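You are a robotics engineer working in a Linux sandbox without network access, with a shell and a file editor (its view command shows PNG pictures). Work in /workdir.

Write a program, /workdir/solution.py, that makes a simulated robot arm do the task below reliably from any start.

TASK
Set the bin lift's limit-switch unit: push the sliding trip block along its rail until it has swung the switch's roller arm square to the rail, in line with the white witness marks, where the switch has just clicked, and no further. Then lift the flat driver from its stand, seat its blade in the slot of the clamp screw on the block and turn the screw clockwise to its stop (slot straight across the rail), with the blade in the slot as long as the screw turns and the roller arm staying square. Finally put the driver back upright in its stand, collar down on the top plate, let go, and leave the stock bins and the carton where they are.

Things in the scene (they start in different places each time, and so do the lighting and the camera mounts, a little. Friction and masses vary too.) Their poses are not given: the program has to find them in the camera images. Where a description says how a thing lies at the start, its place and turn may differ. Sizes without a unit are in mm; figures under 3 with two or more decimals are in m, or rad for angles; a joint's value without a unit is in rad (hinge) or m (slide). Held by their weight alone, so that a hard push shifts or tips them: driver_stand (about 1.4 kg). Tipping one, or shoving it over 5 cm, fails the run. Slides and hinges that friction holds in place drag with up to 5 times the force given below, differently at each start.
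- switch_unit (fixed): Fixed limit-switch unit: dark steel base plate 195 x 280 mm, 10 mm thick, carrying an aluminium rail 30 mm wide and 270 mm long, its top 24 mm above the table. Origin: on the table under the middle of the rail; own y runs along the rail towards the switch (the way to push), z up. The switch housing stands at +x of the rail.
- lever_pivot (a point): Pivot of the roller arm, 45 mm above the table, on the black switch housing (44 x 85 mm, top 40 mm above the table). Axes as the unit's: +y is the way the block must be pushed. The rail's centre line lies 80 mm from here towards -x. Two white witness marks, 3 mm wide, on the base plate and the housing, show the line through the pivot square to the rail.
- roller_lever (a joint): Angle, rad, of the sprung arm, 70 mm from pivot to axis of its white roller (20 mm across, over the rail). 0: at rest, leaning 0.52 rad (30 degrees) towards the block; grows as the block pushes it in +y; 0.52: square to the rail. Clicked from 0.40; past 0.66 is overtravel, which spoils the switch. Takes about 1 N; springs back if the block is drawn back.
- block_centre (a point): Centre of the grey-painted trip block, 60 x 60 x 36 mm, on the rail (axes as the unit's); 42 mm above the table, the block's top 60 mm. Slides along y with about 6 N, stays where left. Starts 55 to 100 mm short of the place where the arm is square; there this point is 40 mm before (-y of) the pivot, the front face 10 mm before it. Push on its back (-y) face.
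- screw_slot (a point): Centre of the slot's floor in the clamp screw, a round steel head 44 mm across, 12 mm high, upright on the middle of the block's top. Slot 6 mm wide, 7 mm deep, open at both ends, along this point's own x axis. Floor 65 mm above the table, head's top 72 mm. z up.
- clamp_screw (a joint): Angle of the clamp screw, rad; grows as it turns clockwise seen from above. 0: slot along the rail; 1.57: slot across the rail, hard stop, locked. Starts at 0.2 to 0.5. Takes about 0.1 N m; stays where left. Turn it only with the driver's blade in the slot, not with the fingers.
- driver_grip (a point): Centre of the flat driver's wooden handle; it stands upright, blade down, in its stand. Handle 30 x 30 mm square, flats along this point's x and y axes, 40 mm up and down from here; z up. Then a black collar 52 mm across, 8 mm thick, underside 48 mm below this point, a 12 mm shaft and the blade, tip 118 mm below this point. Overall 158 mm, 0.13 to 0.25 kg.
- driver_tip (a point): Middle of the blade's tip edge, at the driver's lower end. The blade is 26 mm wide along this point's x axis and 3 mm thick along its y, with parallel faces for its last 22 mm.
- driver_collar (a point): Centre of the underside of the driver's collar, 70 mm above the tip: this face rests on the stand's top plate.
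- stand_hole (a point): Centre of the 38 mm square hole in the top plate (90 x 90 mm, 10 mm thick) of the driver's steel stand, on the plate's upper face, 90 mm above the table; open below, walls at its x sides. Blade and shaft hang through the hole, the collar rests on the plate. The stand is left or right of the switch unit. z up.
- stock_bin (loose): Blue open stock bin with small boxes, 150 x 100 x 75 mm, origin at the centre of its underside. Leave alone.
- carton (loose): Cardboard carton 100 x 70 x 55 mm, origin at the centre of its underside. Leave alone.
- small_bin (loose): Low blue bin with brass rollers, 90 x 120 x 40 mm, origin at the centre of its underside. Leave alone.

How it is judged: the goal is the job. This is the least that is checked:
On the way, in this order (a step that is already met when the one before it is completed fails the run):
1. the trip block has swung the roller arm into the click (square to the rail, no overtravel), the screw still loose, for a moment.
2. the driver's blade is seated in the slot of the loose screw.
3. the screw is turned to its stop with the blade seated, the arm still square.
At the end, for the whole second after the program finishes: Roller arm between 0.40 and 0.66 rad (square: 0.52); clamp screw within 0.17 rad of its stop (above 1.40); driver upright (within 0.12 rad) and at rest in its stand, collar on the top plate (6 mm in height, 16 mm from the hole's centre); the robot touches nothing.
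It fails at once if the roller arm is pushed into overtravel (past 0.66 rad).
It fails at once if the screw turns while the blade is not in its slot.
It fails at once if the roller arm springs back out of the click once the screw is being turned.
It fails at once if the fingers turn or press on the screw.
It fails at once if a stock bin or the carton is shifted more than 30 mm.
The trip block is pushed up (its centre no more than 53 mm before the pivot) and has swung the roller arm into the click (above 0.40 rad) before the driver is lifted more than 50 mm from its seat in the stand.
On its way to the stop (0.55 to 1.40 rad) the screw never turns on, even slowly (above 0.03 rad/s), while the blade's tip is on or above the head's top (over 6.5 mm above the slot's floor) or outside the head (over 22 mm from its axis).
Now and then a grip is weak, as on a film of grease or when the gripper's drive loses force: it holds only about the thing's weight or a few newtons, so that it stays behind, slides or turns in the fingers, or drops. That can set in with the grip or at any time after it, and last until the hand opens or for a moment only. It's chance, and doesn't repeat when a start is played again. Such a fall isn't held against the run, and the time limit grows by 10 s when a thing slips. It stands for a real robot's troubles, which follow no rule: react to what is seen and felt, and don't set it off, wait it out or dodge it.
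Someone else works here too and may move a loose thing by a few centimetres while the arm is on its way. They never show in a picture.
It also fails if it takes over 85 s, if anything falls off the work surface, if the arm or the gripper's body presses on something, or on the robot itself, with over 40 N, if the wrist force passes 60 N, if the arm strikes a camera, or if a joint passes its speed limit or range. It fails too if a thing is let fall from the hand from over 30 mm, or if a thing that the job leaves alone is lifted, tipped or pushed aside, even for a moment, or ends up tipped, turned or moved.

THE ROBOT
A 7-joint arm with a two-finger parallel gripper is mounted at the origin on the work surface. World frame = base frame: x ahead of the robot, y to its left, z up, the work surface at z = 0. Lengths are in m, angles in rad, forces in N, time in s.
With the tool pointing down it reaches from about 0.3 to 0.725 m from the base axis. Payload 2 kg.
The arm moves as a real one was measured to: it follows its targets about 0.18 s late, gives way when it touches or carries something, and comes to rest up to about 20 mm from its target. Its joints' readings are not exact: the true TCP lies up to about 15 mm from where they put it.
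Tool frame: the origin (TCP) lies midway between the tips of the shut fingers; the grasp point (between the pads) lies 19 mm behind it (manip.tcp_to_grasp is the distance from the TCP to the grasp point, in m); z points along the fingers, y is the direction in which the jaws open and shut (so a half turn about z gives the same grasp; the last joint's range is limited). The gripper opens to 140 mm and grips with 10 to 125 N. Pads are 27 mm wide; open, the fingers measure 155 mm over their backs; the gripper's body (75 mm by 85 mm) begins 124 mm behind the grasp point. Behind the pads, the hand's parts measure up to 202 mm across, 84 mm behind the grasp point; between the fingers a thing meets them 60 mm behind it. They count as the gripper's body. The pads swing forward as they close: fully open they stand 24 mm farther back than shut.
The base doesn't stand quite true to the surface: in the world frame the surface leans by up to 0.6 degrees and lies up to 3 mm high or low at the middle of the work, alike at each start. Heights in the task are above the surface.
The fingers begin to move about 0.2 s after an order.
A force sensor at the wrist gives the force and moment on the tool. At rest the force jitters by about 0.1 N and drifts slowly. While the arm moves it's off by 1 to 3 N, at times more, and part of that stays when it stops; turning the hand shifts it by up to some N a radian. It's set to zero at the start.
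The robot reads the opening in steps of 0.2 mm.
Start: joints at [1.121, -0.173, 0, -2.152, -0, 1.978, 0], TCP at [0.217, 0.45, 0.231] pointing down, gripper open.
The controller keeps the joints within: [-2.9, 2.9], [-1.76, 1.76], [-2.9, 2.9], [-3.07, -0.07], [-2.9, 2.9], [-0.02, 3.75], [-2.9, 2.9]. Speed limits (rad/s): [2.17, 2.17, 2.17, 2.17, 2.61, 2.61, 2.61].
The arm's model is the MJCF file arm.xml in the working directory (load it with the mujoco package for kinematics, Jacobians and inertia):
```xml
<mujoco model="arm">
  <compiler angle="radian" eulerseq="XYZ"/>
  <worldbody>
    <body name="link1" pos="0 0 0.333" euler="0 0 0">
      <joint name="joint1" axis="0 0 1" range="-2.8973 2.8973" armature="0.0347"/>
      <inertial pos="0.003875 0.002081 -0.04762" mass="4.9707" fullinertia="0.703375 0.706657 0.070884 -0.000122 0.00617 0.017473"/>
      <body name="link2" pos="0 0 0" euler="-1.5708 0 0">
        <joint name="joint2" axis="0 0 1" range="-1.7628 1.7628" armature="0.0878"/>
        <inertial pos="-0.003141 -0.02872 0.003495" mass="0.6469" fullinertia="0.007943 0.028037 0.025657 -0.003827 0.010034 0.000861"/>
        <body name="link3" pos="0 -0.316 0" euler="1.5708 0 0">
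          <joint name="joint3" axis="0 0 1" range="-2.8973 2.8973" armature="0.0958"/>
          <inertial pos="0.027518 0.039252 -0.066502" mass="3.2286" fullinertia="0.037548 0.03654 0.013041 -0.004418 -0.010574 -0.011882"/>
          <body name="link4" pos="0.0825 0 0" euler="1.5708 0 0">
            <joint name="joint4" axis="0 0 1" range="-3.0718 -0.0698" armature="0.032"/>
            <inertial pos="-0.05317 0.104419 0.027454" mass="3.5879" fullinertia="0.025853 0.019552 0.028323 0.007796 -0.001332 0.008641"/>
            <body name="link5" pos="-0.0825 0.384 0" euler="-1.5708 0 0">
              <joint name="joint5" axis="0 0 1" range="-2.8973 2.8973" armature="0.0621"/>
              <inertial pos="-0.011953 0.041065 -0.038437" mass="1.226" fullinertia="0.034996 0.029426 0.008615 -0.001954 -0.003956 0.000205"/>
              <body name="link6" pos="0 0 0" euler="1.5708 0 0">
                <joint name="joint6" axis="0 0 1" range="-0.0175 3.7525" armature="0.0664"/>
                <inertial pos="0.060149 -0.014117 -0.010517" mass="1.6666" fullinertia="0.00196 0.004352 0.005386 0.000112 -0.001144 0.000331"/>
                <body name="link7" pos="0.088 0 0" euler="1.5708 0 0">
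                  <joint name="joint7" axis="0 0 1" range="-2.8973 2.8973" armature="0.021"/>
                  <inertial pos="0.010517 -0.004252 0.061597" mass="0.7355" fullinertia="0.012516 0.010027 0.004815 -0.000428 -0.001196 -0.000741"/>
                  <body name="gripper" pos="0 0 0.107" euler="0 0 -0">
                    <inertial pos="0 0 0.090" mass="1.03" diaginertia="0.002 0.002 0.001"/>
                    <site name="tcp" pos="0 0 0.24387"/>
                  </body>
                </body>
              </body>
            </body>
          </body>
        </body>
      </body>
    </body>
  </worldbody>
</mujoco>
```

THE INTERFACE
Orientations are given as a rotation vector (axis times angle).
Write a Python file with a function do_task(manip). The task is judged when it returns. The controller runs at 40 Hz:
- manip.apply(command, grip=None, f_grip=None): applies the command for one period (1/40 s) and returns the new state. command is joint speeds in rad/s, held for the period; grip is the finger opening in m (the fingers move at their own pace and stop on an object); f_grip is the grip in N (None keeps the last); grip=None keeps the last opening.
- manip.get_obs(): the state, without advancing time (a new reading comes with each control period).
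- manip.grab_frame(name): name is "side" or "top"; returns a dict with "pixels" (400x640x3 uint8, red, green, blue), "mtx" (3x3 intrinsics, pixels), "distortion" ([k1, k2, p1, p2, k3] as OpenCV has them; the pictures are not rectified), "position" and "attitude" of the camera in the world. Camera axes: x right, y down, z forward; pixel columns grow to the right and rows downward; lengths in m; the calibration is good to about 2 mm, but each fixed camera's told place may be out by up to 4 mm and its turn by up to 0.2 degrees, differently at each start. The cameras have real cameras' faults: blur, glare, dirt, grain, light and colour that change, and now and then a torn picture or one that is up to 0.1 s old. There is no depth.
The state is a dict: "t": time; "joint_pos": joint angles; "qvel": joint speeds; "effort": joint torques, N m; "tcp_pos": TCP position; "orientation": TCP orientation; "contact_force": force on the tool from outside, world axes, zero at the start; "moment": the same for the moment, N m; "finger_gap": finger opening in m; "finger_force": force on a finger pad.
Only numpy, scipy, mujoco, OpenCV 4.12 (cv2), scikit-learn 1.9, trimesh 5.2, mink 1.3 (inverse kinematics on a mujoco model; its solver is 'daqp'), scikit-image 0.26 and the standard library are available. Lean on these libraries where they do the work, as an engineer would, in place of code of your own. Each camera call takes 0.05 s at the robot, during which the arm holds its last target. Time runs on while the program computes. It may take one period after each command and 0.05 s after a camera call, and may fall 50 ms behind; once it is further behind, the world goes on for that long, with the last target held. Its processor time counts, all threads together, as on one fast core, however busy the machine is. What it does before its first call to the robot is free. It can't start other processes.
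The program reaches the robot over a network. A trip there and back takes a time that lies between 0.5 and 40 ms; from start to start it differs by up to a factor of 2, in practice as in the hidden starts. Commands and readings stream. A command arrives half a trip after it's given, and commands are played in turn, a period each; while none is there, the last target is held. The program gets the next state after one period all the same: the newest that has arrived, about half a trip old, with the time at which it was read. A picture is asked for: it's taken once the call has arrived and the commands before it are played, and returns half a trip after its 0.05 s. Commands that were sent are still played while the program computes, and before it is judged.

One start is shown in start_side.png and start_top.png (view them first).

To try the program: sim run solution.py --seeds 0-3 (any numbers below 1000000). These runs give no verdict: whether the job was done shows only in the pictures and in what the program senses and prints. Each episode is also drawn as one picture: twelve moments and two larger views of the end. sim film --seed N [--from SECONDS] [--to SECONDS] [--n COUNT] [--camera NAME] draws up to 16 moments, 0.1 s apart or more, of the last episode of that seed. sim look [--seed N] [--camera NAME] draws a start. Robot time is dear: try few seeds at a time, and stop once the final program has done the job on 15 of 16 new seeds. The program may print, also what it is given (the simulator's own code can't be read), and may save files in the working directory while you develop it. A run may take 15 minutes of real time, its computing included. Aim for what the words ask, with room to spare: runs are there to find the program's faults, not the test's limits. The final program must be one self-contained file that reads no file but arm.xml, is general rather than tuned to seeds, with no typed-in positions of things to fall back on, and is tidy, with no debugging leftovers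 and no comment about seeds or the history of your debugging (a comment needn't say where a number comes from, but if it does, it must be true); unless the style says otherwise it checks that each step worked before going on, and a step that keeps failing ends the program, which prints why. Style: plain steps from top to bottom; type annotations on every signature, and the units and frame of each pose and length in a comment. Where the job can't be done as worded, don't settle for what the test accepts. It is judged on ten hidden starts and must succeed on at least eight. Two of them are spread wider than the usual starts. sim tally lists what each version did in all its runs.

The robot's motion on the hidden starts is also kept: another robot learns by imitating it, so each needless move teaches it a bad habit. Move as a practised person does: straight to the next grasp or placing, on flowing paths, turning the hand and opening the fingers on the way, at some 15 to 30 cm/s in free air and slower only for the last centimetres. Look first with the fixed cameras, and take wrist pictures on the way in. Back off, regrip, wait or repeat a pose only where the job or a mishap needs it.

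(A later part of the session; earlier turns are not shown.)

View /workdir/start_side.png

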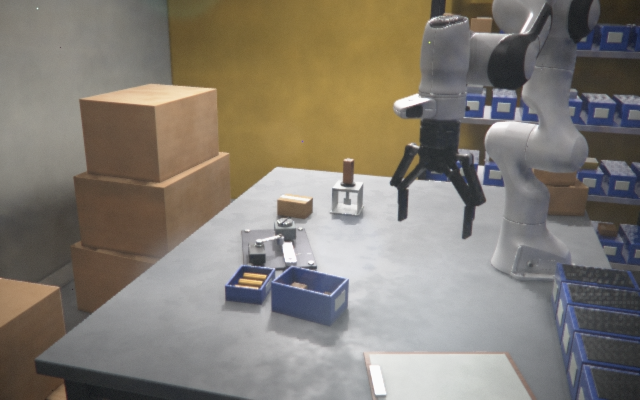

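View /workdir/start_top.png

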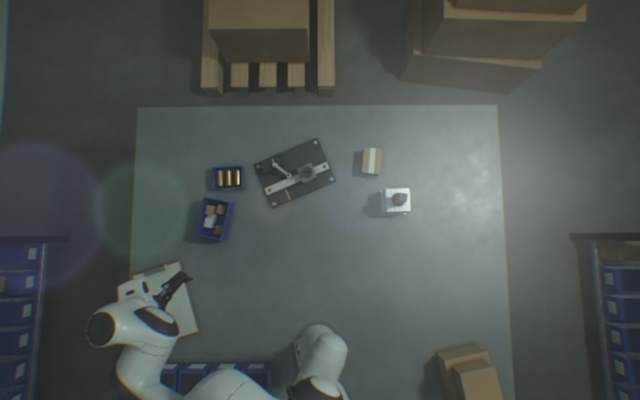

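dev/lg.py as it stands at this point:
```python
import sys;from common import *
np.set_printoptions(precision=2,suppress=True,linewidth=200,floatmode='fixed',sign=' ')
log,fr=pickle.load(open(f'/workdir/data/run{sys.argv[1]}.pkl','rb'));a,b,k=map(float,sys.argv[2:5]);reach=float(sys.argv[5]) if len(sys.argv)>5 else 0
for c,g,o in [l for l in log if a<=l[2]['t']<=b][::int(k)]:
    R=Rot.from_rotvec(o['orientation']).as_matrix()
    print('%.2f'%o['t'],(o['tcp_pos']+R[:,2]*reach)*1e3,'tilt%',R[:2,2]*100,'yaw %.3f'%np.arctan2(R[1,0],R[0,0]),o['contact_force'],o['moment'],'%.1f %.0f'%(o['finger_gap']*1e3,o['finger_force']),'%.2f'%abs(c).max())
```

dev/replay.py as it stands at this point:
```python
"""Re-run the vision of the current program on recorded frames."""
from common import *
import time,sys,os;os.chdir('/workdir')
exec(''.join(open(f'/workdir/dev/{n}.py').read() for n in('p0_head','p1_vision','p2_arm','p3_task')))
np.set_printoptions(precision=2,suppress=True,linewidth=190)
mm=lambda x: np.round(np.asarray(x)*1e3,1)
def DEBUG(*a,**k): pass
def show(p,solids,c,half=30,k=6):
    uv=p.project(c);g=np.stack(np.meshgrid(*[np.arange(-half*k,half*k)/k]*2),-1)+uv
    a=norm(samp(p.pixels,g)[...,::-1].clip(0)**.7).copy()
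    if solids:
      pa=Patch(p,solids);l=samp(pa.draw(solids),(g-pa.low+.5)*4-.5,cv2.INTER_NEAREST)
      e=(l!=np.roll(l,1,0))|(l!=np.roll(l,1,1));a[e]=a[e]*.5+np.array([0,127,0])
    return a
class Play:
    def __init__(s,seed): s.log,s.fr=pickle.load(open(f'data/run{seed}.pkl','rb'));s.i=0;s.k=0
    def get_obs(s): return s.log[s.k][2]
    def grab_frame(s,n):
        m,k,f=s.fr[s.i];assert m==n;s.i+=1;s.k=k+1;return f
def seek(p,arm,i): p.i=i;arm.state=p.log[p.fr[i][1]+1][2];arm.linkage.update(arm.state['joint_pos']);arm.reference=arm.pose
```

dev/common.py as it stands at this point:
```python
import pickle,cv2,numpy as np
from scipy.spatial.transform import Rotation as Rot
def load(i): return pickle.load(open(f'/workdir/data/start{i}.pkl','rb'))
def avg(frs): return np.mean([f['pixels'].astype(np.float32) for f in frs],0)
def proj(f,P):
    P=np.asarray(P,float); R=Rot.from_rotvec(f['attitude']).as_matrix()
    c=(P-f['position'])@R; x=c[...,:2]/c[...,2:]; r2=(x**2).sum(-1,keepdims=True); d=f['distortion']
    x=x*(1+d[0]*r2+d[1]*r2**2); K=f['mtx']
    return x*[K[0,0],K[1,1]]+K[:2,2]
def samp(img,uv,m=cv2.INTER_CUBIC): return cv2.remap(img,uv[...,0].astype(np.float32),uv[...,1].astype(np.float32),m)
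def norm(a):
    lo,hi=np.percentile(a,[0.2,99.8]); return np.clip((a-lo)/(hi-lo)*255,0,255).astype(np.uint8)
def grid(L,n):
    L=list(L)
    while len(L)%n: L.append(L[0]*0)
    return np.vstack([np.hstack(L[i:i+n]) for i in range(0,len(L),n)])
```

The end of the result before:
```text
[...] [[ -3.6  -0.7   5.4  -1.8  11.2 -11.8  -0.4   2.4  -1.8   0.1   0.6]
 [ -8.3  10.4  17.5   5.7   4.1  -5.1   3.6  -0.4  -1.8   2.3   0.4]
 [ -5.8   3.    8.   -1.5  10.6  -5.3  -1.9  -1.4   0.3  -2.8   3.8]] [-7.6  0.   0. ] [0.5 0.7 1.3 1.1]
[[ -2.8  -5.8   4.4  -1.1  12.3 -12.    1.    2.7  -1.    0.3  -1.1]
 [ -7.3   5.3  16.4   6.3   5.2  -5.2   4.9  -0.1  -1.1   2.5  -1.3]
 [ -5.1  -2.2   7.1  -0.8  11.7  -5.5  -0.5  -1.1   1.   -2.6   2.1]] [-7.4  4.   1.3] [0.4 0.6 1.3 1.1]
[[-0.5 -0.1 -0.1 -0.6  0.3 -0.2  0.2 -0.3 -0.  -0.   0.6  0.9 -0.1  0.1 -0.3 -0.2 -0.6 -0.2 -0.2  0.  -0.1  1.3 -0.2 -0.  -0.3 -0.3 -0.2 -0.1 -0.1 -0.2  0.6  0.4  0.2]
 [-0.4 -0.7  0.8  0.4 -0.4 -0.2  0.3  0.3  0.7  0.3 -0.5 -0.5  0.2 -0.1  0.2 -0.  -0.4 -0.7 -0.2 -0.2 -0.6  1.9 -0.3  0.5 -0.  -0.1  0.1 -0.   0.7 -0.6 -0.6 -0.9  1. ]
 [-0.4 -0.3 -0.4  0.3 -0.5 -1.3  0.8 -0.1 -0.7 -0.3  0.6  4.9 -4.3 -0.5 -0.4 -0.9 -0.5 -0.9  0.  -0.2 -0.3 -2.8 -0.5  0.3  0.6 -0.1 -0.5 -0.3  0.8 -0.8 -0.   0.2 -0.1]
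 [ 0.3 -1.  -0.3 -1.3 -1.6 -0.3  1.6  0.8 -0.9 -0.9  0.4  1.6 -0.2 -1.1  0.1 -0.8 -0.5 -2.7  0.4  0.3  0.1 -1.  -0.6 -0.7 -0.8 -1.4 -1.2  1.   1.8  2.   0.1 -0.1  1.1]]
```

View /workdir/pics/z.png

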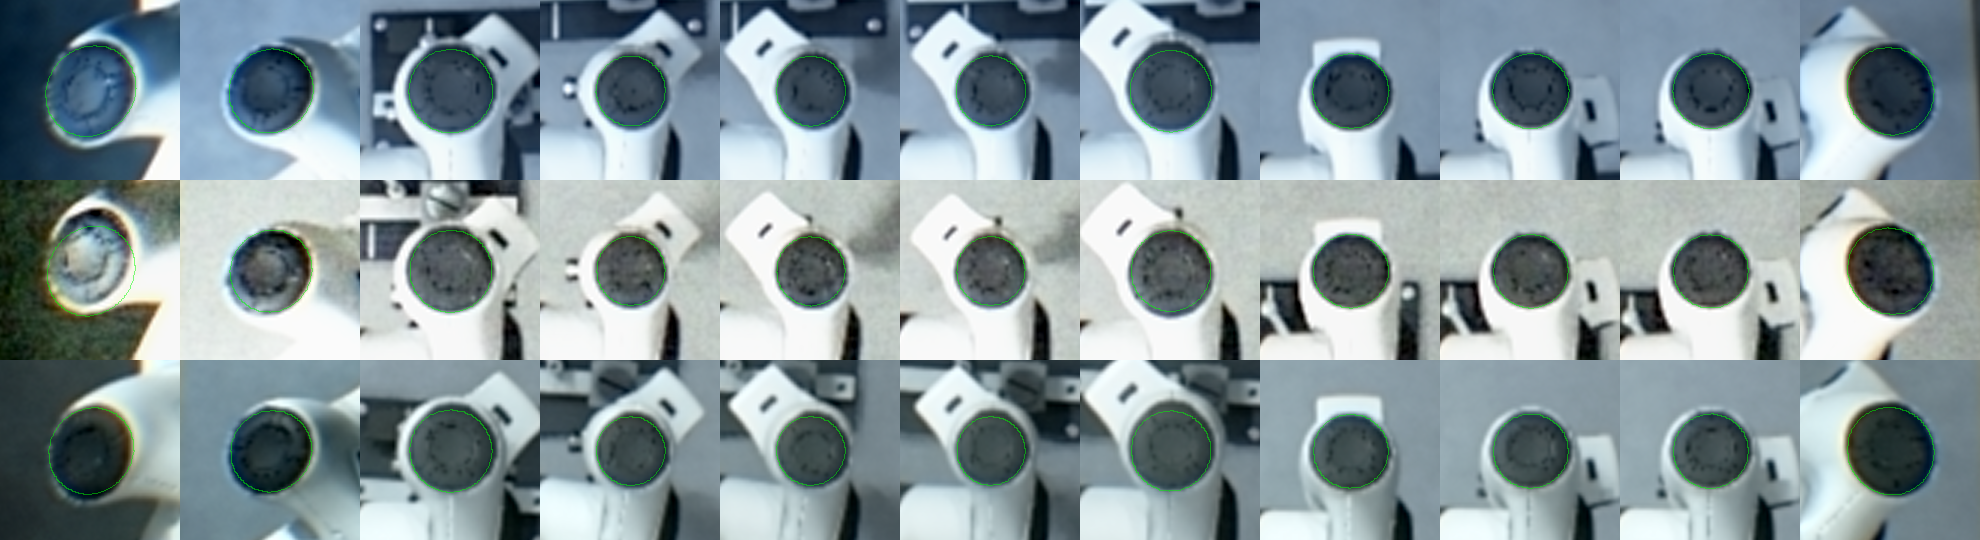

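```bash
cd /workdir; python dev/lg.py 1 17.7 18.3 1 .091; python dev/lg.py 1 15.8 16.8 3 .091; sim film --seed 1 --from 18.0 --to 18.3 --n 4 --camera side
cat > dev/an5.py <<'E'
from replay import *
L=[]
for s in range(16):
    d=load(s)
    class P:
        get_obs=lambda s:Play(1).log[0][2]
        grab_frame=lambda s,n:d[n][0]
    arm=Arm(P());cell=survey(arm);top=arm.look('top');side=arm.look('side',cell.shift)
    st=spot(side,STAND,cell.stand,.01,at(DRIVER,cell.driver));dr=spot(side,DRIVER,cell.driver,.01,at(STAND,st));st=spot(side,STAND,st,0,at(DRIVER,dr));A=side.across(st)
    print(s,cell.stand,cell.driver[3].round(2),'top',mm(cell.driver-cell.stand)[:2],'side resid st',mm(A@(st-cell.stand)),'dr',mm(A@(dr-cell.driver)))
    L+=[show(top,at(STAND,cell.stand)+at(DRIVER,cell.driver),cell.stand[:3]+[0,0,.09],20,8),show(side,at(STAND,st)+at(DRIVER,dr),st[:3]+[0,0,.09],40,4)]
cv2.imwrite('/workdir/pics/z.png',grid(L,6))
E
python dev/an5.py | grep -v Block; ls -t pics | head -3
```

View /workdir/pics/z.png

```text
17.70 [ 411.33  312.85  123.60] tilt% [ 0.22  0.16] yaw -0.014 [-0.35  1.24 -1.84] [ 0.04  0.09 -0.00] 29.4 69 0.32
17.73 [ 406.45  318.19  123.28] tilt% [ 0.22  0.16] yaw -0.014 [-0.45  1.74 -1.27] [ 0.06  0.09  0.00] 29.4 69 0.47
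17.75 [ 401.67  323.40  122.83] tilt% [ 0.21  0.16] yaw -0.014 [-1.47  0.78 -0.58] [ 0.10  0.13 -0.00] 29.4 69 0.29
17.77 [ 397.06  328.43  122.25] tilt% [ 0.20  0.16] yaw -0.014 [-1.85  0.41 -1.11] [ 0.13  0.16 -0.00] 29.4 69 0.24
17.80 [ 392.69  333.22  121.51] tilt% [ 0.20  0.16] yaw -0.014 [-1.70  0.80 -1.06] [ 0.15  0.18 -0.00] 29.4 69 0.27
17.82 [ 388.59  337.68  120.60] tilt% [ 0.19  0.16] yaw -0.014 [-1.22  1.62 -1.29] [ 0.20  0.19  0.00] 29.4 69 0.30
17.85 [ 384.79  341.69  119.50] tilt% [ 0.19  0.16] yaw -0.014 [-1.13  1.45 -0.93] [ 0.23  0.22  0.00] 29.4 69 0.32
17.88 [ 381.36  345.24  118.21] tilt% [ 0.19  0.17] yaw -0.014 [-1.48  1.31 -0.52] [ 0.24  0.24  0.00] 29.4 69 0.33
17.90 [ 378.34  348.32  116.69] tilt% [ 0.20  0.17] yaw -0.014 [-1.65  1.90 -0.73] [ 0.25  0.25 -0.00] 29.4 69 0.35
17.93 [ 375.80  350.90  114.91] tilt% [ 0.20  0.18] yaw -0.014 [-1.88  1.79 -0.77] [ 0.26  0.27  0.00] 29.4 69 0.36
17.95 [ 373.73  352.98  112.85] tilt% [ 0.20  0.18] yaw -0.014 [-2.13  1.59 -1.07] [ 0.24  0.26 -0.00] 29.4 69 0.36
17.98 [ 372.13  354.56  110.51] tilt% [ 0.19  0.17] yaw -0.014 [-2.13  1.40 -0.58] [ 0.23  0.25 -0.00] 29.4 69 0.51
18.00 [ 370.97  355.70  107.89] tilt% [ 0.19  0.17] yaw -0.014 [-1.95  1.32 -0.49] [ 0.21  0.23 -0.00] 29.4 69 0.51
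18.02 [ 370.22  356.41  105.03] tilt% [ 0.18  0.17] yaw -0.014 [-1.58  1.33 -0.92] [ 0.19  0.21  0.00] 29.4 69 0.35
18.05 [ 369.83  356.78  101.93] tilt% [ 0.18  0.16] yaw -0.014 [-1.24  1.23 -0.88] [ 0.16  0.19 -0.01] 29.4 69 0.35
18.07 [ 369.72  356.85   98.64] tilt% [ 0.17  0.16] yaw -0.014 [-0.93  1.34 -0.41] [ 0.13  0.15  0.01] 29.4 69 0.34
18.10 [ 369.79  356.77   95.19] tilt% [ 0.16  0.15] yaw -0.014 [-0.24  0.17 -1.04] [ 0.05  0.08  0.00] 29.4 69 0.34
18.12 [ 369.94  356.61   91.61] tilt% [ 0.15  0.14] yaw -0.014 [-0.64 -0.08 -0.93] [ 0.03  0.04 -0.00] 29.4 69 0.34
18.15 [ 370.25  356.59   88.14] tilt% [ 0.17  0.17] yaw -0.015 [-3.98 -5.04 42.29] [-1.59  1.53 -0.04] 29.4 75 0.34
15.80 [ 564.02  145.20   66.96] tilt% [-0.06 -0.02] yaw -0.065 [-1.61 -0.67  4.67] [-0.34  0.41  0.63] 29.4 69 0.26
15.88 [ 564.02  145.20   66.97] tilt% [-0.06 -0.02] yaw -0.079 [-1.91 -0.83  4.97] [-0.33  0.43  0.82] 29.4 69 0.29
16.05 [ 564.01  145.20   66.96] tilt% [-0.06 -0.02] yaw -0.108 [-1.50 -0.59  4.98] [-0.24  0.28  1.15] 29.4 69 0.00
16.12 [ 564.02  145.20   66.96] tilt% [-0.06 -0.02] yaw -0.113 [-1.48 -0.63  5.02] [-0.23  0.23  1.20] 29.4 69 0.35
16.20 [ 564.07  145.24   67.11] tilt% [-0.04 -0.02] yaw -0.112 [-1.38 -0.66  1.19] [-0.28  0.08  1.10] 29.4 69 0.32
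16.27 [ 564.11  145.26   67.20] tilt% [-0.02 -0.01] yaw -0.105 [-0.82 -0.37 -1.20] [-0.25 -0.02  0.91] 29.4 69 0.41
16.35 [ 564.15  145.27   67.29] tilt% [-0.01 -0.01] yaw -0.093 [-1.06 -0.80 -2.67] [-0.29  0.02  0.71] 29.4 68 0.43
16.43 [ 564.16  145.28   67.34] tilt% [-0.00 -0.01] yaw -0.077 [-0.71 -0.94 -3.78] [-0.31  0.03  0.44] 29.4 68 0.32
16.50 [ 564.19  145.28   67.50] tilt% [ 0.02 -0.00] yaw -0.058 [-0.59 -0.66 -5.18] [-0.27 -0.08  0.25] 29.4 68 0.35
16.57 [ 564.16  145.27   69.13] tilt% [ 0.08  0.01] yaw -0.039 [-0.57 -0.33 -4.20] [-0.27  0.01  0.09] 29.4 69 0.45
16.65 [ 564.15  145.27   75.22] tilt% [ 0.16  0.03] yaw -0.026 [-0.80 -0.23 -3.44] [-0.01  0.08  0.00] 29.4 69 0.37
16.73 [ 564.38  145.42   86.69] tilt% [ 0.34  0.08] yaw -0.019 [-0.47  0.37 -2.95] [-0.06  0.03 -0.00] 29.4 69 0.98
16.80 [ 563.73  146.52  101.38] tilt% [ 0.55  0.14] yaw -0.017 [ 0.04 -0.70 -1.43] [-0.13 -0.05 -0.02] 29.4 69 0.44
picture: /workdir/pics/part_0_1.png
0 [0.51 0.38 0.   0.2 ] 0.5 top [ 4.6 -3.4] side resid st [3.8 7.4] dr [1.  2.8]
1 [ 0.36  0.37  0.   -0.02] -0.33 top [ 8.1 -1.3] side resid st [-6.9  1.2] dr [0.1 2.9]
2 [ 0.54  0.4   0.   -0.28] -0.01 top [-0.1 -5.7] side resid st [-0.1  2.3] dr [-1.6  3.8]
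3 [ 0.37  0.37  0.   -0.21] -0.28 top [3.3 1.1] side resid st [-6.5  7.6] dr [-4.1  2.5]
4 [ 0.51  0.45  0.   -0.2 ] 0.25 top [3.8 5. ] side resid st [-4.3  1.2] dr [-0.2  4.4]
5 [ 0.31 -0.35  0.   -0.26] -0.1 top [5.1 0.3] side resid st [-7.9 -1. ] dr [  6.5 -11.2]
6 [ 0.44 -0.37  0.   -0.11] -0.51 top [4.8 0.6] side resid st [ 0.5 -2.2] dr [ 3.2 -1.7]
7 [0.42 0.23 0.   0.19] 0.72 top [-7.8 -0.7] side resid st [4.6 3. ] dr [-4.1  2.4]
8 [ 0.41 -0.45  0.   -0.07] -0.28 top [4.9 2.7] side resid st [12.6 -3.9] dr [-0.2  0.6]
9 [ 0.47 -0.26  0.    0.25] 0.08 top [0.8 2.1] side resid st [-3.4 -1.9] dr [-3.4 -2. ]
10 [0.39 0.46 0.   0.27] 0.01 top [9.6 0. ] side resid st [-6.7  4.3] dr [2.8 5.3]
11 [ 0.38 -0.44  0.   -0.28] -0.25 top [ 7.6 -0.4] side resid st [11.6  3.8] dr [-16.2  -5.1]
12 [ 0.53  0.43  0.   -0.23] -0.03 top [-3.7  1.4] side resid st [1.3 4.9] dr [-0.5  7.9]
13 [ 0.5   0.43  0.   -0.3 ] -0.18 top [-0.3 -6.1] side resid st [1.3 2.3] dr [-1.1  5.3]
14 [ 0.53 -0.23  0.    0.12] -0.13 top [-3.2  0.9] side resid st [3.7 0.5] dr [-1.7  2.1]
15 [ 0.4 -0.4  0.  -0.1] -0.08 top [-2.9  0.6] side resid st [0.9 1.4] dr [ 6.2 11.6]
z.png
part_0_1.png
film_35_20.png
```

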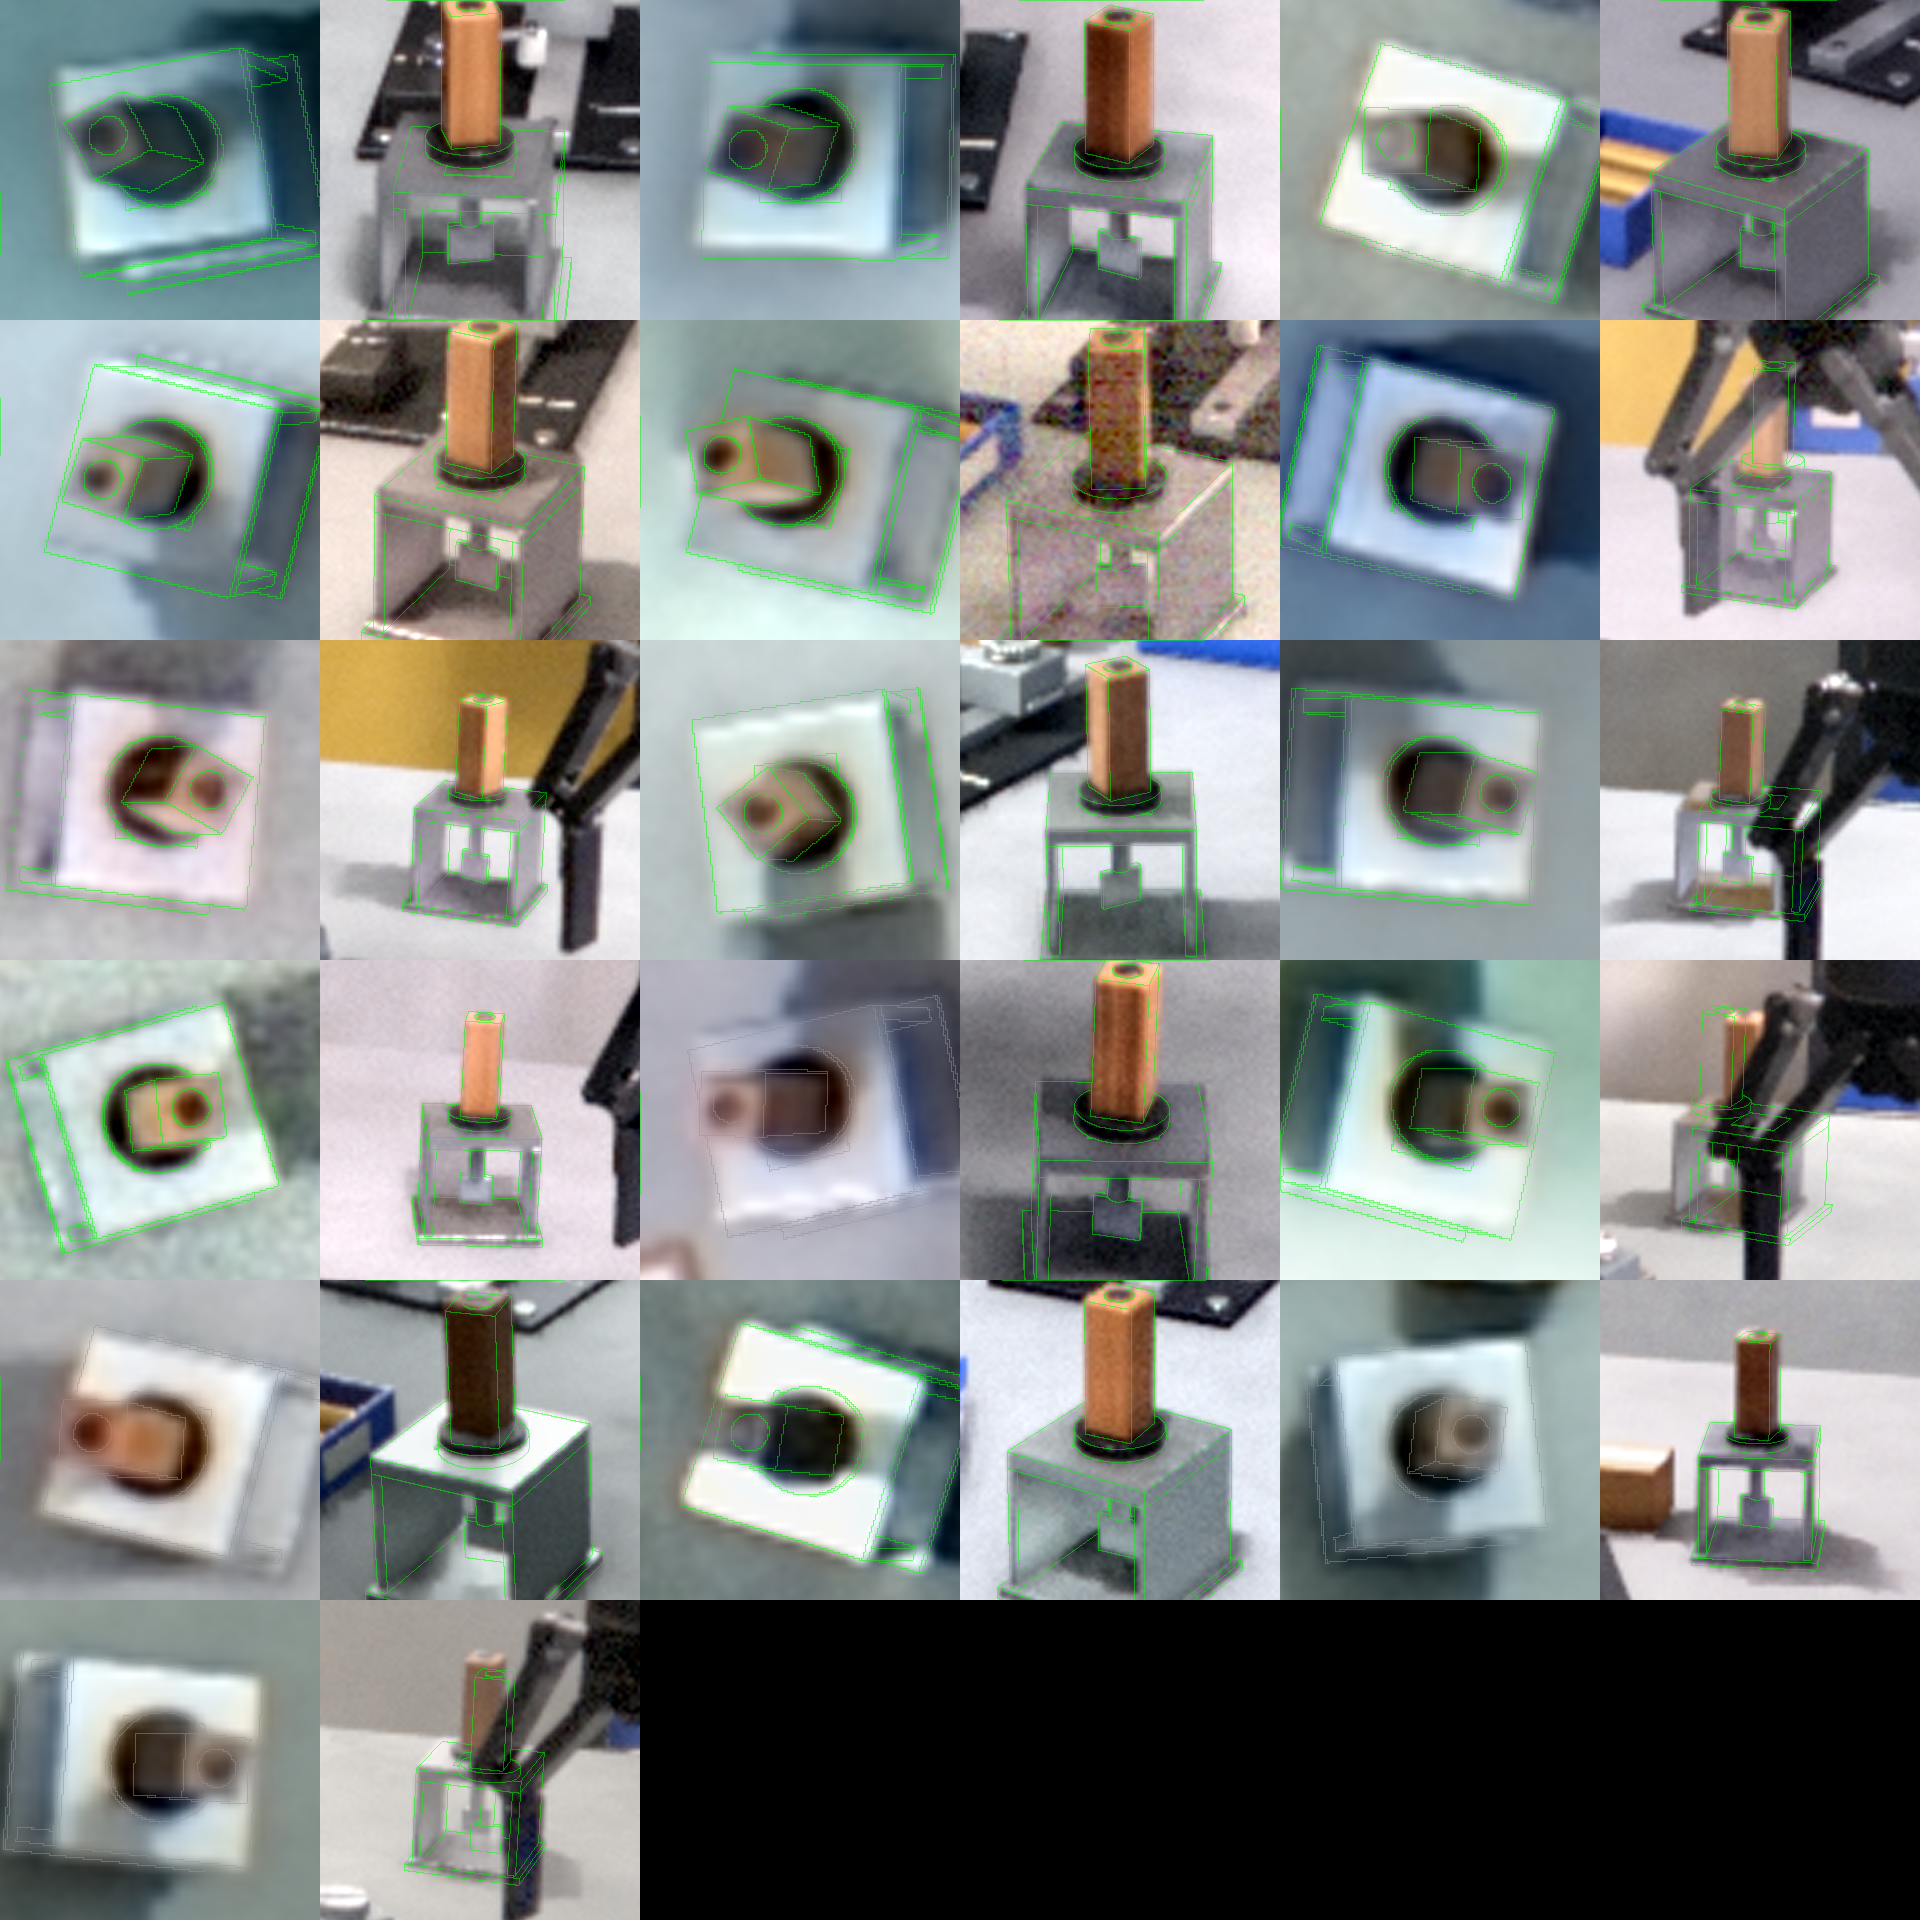

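```bash
cd /workdir; cat > dev/an6.py <<'E'
from replay import *
m=mujoco.MjModel.from_xml_path('arm.xml');d=mujoco.MjData(m);no=np.zeros((0,4));L=[]
def pose(o): R=Rot.from_rotvec(o['orientation']).as_matrix();return np.r_[o['tcp_pos'],np.arctan2(R[1,0],R[0,0])]
def pt(o,r): return np.r_[o['tcp_pos']+Rot.from_rotvec(o['orientation']).apply((0,0,r)),pose(o)[3]]
def jac(o,r):
    p=pt(o,r);d.qpos[:]=o['joint_pos'];mujoco.mj_forward(m,d);J=np.zeros((3,7));mujoco.mj_jac(m,d,J,None,p[:3],8);return np.c_[J[:,:6],np.eye(3)]
CAP=[cylinder(.060,(-.001,0),20,BLACK)];D=[]
import glob
for fn in sorted(glob.glob('data/v1/run*.pkl')+glob.glob('data/run*.pkl')):
    if fn.endswith('v1/run4.pkl'):continue
    v1='v1' in fn;log,fr=pickle.load(open(fn,'rb'));S=[(k,f) for n,k,f in fr if n=='side'];T=[(k,f) for n,k,f in fr if n=='top']
    p=Play(1);p.log,p.fr=log,fr;cell=survey(Arm(p));al=cell.along;unit=cell.unit;rail=cell.rail[:3];M={}
    def fing(name,k,f,gap,reach,ref=0):
        side=Picture([f],cell.shift,no);o=log[k][2];h=pose(o);seen=spot(side,hand(gap),h,reach);A=side.across(h)[:,:3];M[name]=(A@jac(o,-.025),A@(h-seen+ref)[:3]);return h-seen
    def cap(name,k,f):
        top=Picture([f],0,no);o=log[k][2];c=pt(o,-.4245);seen=spot(top,CAP,c,.014);A=top.across(c)[:,:3];M[name]=(A@jac(o,-.4245),A@(c-seen)[:3])
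    off=fing('start',0,S[0][1],.14,.02);cap('cap0',0,T[0][1])
    k,f=S[2+v1];side=Picture([f],cell.shift,no);st=np.r_[cell.driver[:2],0,cell.stand[3]];d0=spot(side,DRIVER,cell.driver,.008,at(STAND,st))
    fing('hover',k+1,f,.075,.014,(d0-cell.driver));cap('cap1',T[2+v1][0]+1,T[2+v1][1])
    a2=find_block(Picture([T[2+v1][1]],0,no),unit,.35,0,.04);b=moved(unit,y=a2);sw=at(UNIT,unit)+moving_parts(unit,a2,.35)
    k=next(i for i,l in enumerate(log) if -l[2]['contact_force']@rail>3.5 and l[2]['tcp_pos'][2]<.06)
    y0=(log[k][2]['tcp_pos']-unit[:3])@rail+.0435-al;y1=max((l[2]['tcp_pos']-unit[:3])@rail for l in log[k:S[2][0]] if l[2]['tcp_pos'][2]<.06)+.0435-a2
    M['touch']=(rail[None]@jac(log[k][2],-.01),np.array([(y0+y1)/2]))
    k,f=S[3+v1];O=[l[2] for l in log[k:] if l[2]['moment'][2]>.09 and l[2]['qvel'][6]>.15]
    N=np.array([turned(pose(o)[3]+.1)[:2,1] for o in O]);c=np.linalg.lstsq(N,(N*[pt(o,.091)[:2] for o in O]).sum(1),rcond=None)[0];truth=np.r_[c-b[:2],np.median([pt(o,.091)[2] for o in O])-.065]
    side=Picture([f],cell.shift,no);side.set_behind(cell.empty);o=log[k+1][2];h=pose(o);A=side.across(h)
    def bu(v):
        so=at(hand(.03),v[:4])+at(DRIVER,moved(v[:4],x=v[4],z=-v[5]))
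        return [Solid(s.rings+(v[2]-s.rings[...,2:])*v[6]*A[0,:3],s.layer,s.kind) for s in so]
    v=np.r_[h-off,0,.091,0];v[:4]+=best_step([side],bu(v),v[:4],steps_within(.008,A));W=np.zeros((5,7));W[:2,:4]=A*.002;W[2,4]=W[3,5]=.002;W[4,6]=.03
    V=[fit(side,bu,v+np.eye(7)[6]*t,W[i],sw,rounds=12) for i,t in(([0,1],0),([0,1,2],.012),([0,1,2,4],0))];side.behind[:]=0
    bl=spot(side,BLOCK,b,0,sw[:8]+sw[10:]+bu(V[0]))-b
    for n,v,r in zip(('rigid','efree','etilt'),V,(0,-.02,0)): M[n]=(A[:,:3]@jac(o,r),A@(pt(o,r)+r*UP-v[:4]-r*v[6]*A[0]+bl))
    M['etilt']=(A[:,:3]@jac(o,.091),A@(pt(o,.091)+.091*UP-V[2][:4]-.091*V[2][6]*A[0]+bl))
    n=turned(h[3])[:,1];R=dict(fn=fn,M=M,slot=(n@jac(o,.091),n@truth),u=(A[0,:3]@jac(o,.091),A[0,:3]@truth))
    ks=[i for i,l in enumerate(log) if l[2]['finger_force']>50];o=log[ks[-1]-2][2]
    if log[-1][2]['finger_gap']>.05:
        side=Picture([S[-1][1]],cell.shift,no);d1=fit(side,lambda p:at(DRIVER,p),np.r_[d0[:3],pose(o)[3]],np.diag([.002,.005,0,0])[:2],at(STAND,st+d0-cell.driver));n=turned(pose(o)[3])[:,1]
        R['stand']=(n@jac(o,-.02),n@(pt(o,-.02)-cell.driver-d1+d0)[:3])
    print(fn,'e',mm([V[1][4],V[2][4]]),'tilt',V[2][6].round(3),'u err',mm([M[n][1][0]-R['u'][1] for n in('rigid','efree','etilt')]),'true',mm(truth),'stand',mm(R.get('stand',(0,0))[1]));D.append(R)
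pickle.dump(D,open('data/cal.pkl','wb'))
E
python dev/an6.py | grep -v Block
cat > dev/an7.py <<'E'
from common import *
np.set_printoptions(precision=1,suppress=True,linewidth=190)
D=pickle.load(open('/workdir/data/cal.pkl','rb'))
sg=dict(start=.002,hover=.0015,touch=.0008,cap0=.004,cap1=.002,rigid=.001,efree=.001,etilt=.001,slot=.0005,u=.0005,stand=.001)
def est(R,names,x0,P):
    Z=[(np.atleast_2d(a)/sg[n],np.atleast_1d(b)/sg[n]) for n in names if n in R or n in R['M'] for a,b in[R['M'].get(n) or R[n]]]
    A=np.vstack([z[0] for z in Z]);b=np.hstack([z[1] for z in Z]);return x0+np.linalg.solve(A.T@A+np.diag(P**-2.),A.T@(b-A@x0))
P=np.r_[[.007]*6,.003,.003,.002];x0=np.zeros(9)
for i in range(2): x0=np.mean([est(R,['start','hover','touch','cap0','cap1','slot','u','stand'],x0,P) for R in D],0)
print(x0*1e3,np.std([est(R,['start','hover','touch','cap0','cap1','slot','u','stand'],x0,P) for R in D],0)*1e3)
for xx,PP in((x0*0,P),(x0,np.r_[[.004]*6,.003,.003,.002])):
  for tgt,names in [('stand',[]),('stand',['cap1']),('slot',[]),('slot',['cap1']),('slot',['rigid']),('slot',['efree']),('slot',['etilt']),('slot',['efree','cap1'])]:
    e=np.array([R[tgt][0]@est(R,['start','touch','hover']+names,xx,PP)-R[tgt][1] for R in D if tgt in R])*1e3;print(tgt,names,e,'rms %.1f'%np.sqrt((e**2).mean()))
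  e=np.array([(R['M']['touch'][0]@est(R,['start'],xx,PP)-R['M']['touch'][1])[0] for R in D])*1e3;print('touch',e)
E
python dev/an7.py
```

```text
data/run1.pkl e [-4.1 -6.5] tilt -0.004 u err [1.9 3.  3.8] true [ 12.8 -11.8   2. ] stand 0.0
data/run15.pkl e [0.5 0.1] tilt 0.005 u err [1.3 1.3 1. ] true [ 8.2 -7.2  1.7] stand -3.9
data/run20.pkl e [-0.8 -0.9] tilt 0.007 u err [2.7 3.  2.3] true [ 8.3 -1.1  0.8] stand -9.1
data/v1/run0.pkl e [-2.1 -2.9] tilt -0.008 u err [1.8 2.7 3.5] true [ 4.7 -3.7  4.2] stand -1.1
data/v1/run1.pkl e [-5.5 -6.3] tilt 0.001 u err [1.7 4.  3.4] true [ 13.1 -12.3  -7.9] stand -1.1
data/v1/run10.pkl e [1.7 0.7] tilt -0.007 u err [0.8 0.4 0.6] true [ 6.3 -6.8  7.2] stand 4.0
data/v1/run11.pkl e [3.4 2.1] tilt 0.001 u err [2.3 1.1 0.8] true [11.1 -3.3  0.1] stand -10.0
data/v1/run12.pkl e [-6.7 -6.6] tilt 0.013 u err [-2.6 -0.4 -2. ] true [ 6.3 -9.7  1. ] stand -5.4
data/v1/run14.pkl e [3.8 1.8] tilt 0.006 u err [1.  1.  0.2] true [ 8.5 -9.4  2.6] stand -11.1
data/v1/run15.pkl e [1.4 0.9] tilt 0.004 u err [1.3 1.1 0.3] true [ 8.4 -7.2  3.5] stand -7.1
data/v1/run7.pkl e [6.2 6.1] tilt 0.009 u err [5.8 2.1 0.8] true [ 8.3 -2.9  6.2] stand -6.4
data/v1/run9.pkl e [-1.6 -3.3] tilt -0.021 u err [2.  2.7 5. ] true [ 2.7 -5.8  2.1] stand -13.4
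[-0.8  0.9 -1.1  8.  -9.3  9.7 -0.4 -3.1 -1.4] [2.1 2.7 2.5 3.6 2.3 2.8 2.6 2.9 0.6]
stand [] [ 0.3  5.2 -2.  -4.6 -5.7  6.4  0.6  0.1  2.2  2.   7.5] rms 4.2
stand ['cap1'] [ 0.3  5.3 -0.6 -3.6 -3.8  6.6  2.8  0.4  2.1  2.5  7.4] rms 4.0
slot [] [ 8.1  3.9  2.5  2.8  8.2  6.4  5.   3.9 -0.3  4.1 -2.1  1.7] rms 4.7
slot ['cap1'] [ 7.9  4.2  1.7  2.   7.9  5.6  4.8  3.6 -1.   4.3 -2.   1.5] rms 4.5
slot ['rigid'] [ 3.3  3.4  2.1  2.2  4.7  2.5  3.  -0.5 -0.2  3.   2.6  2.1] rms 2.7
slot ['efree'] [ 3.8  3.3  2.2  2.7  6.3  2.   1.9  1.  -0.3  2.6  0.2  2.5] rms 2.9
slot ['etilt'] [5.1 3.8 2.4 3.5 5.8 3.  3.3 0.6 0.  2.9 0.1 4.3] rms 3.4
slot ['efree', 'cap1'] [ 3.4  3.5  1.9  2.   5.4  1.8  1.7  0.4 -0.8  2.9  0.2  2.3] rms 2.6
touch [ 8.9 -1.8 -1.8  1.4  9.1 -0.7 -2.8  3.8  5.6 -1.8 -4.8  5.2]
stand [] [-3.3  2.6  0.4 -3.  -3.1  4.   2.3 -0.6 -2.5  1.6  4.7] rms 2.8
stand ['cap1'] [-3.3  2.8  0.4 -2.6 -2.5  4.1  3.6 -0.7 -2.5  1.3  4.6] rms 2.9
slot [] [ 4.4 -0.7  0.2 -0.3  4.6  0.9  2.  -0.3 -1.3 -0.4 -4.4 -1. ] rms 2.4
slot ['cap1'] [ 4.5 -0.3 -0.3 -0.2  4.8  1.5  1.9  0.7 -1.3 -0.1 -4.4 -1. ] rms 2.4
slot ['rigid'] [ 1.7  0.2  1.   0.7  2.9  0.2  1.3 -2.5 -0.7 -0.   0.9  0.3] rms 1.4
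slot ['efree'] [ 2.1  0.   1.   1.1  4.3 -0.3  0.3 -1.2 -0.9 -0.5 -1.7  0.6] rms 1.6
slot ['etilt'] [ 3.9  0.9  1.6  2.3  4.4  1.1  1.4 -1.4 -0.4  0.2 -1.4  2.7] rms 2.2
slot ['efree', 'cap1'] [ 2.3  0.2  0.8  1.   4.4 -0.2  0.3 -0.7 -1.1 -0.2 -1.8  0.6] rms 1.6
touch [ 6.6 -0.7 -4.9 -2.6  6.9 -1.6 -4.5  1.5  1.8 -0.7 -5.2  1.4]
```

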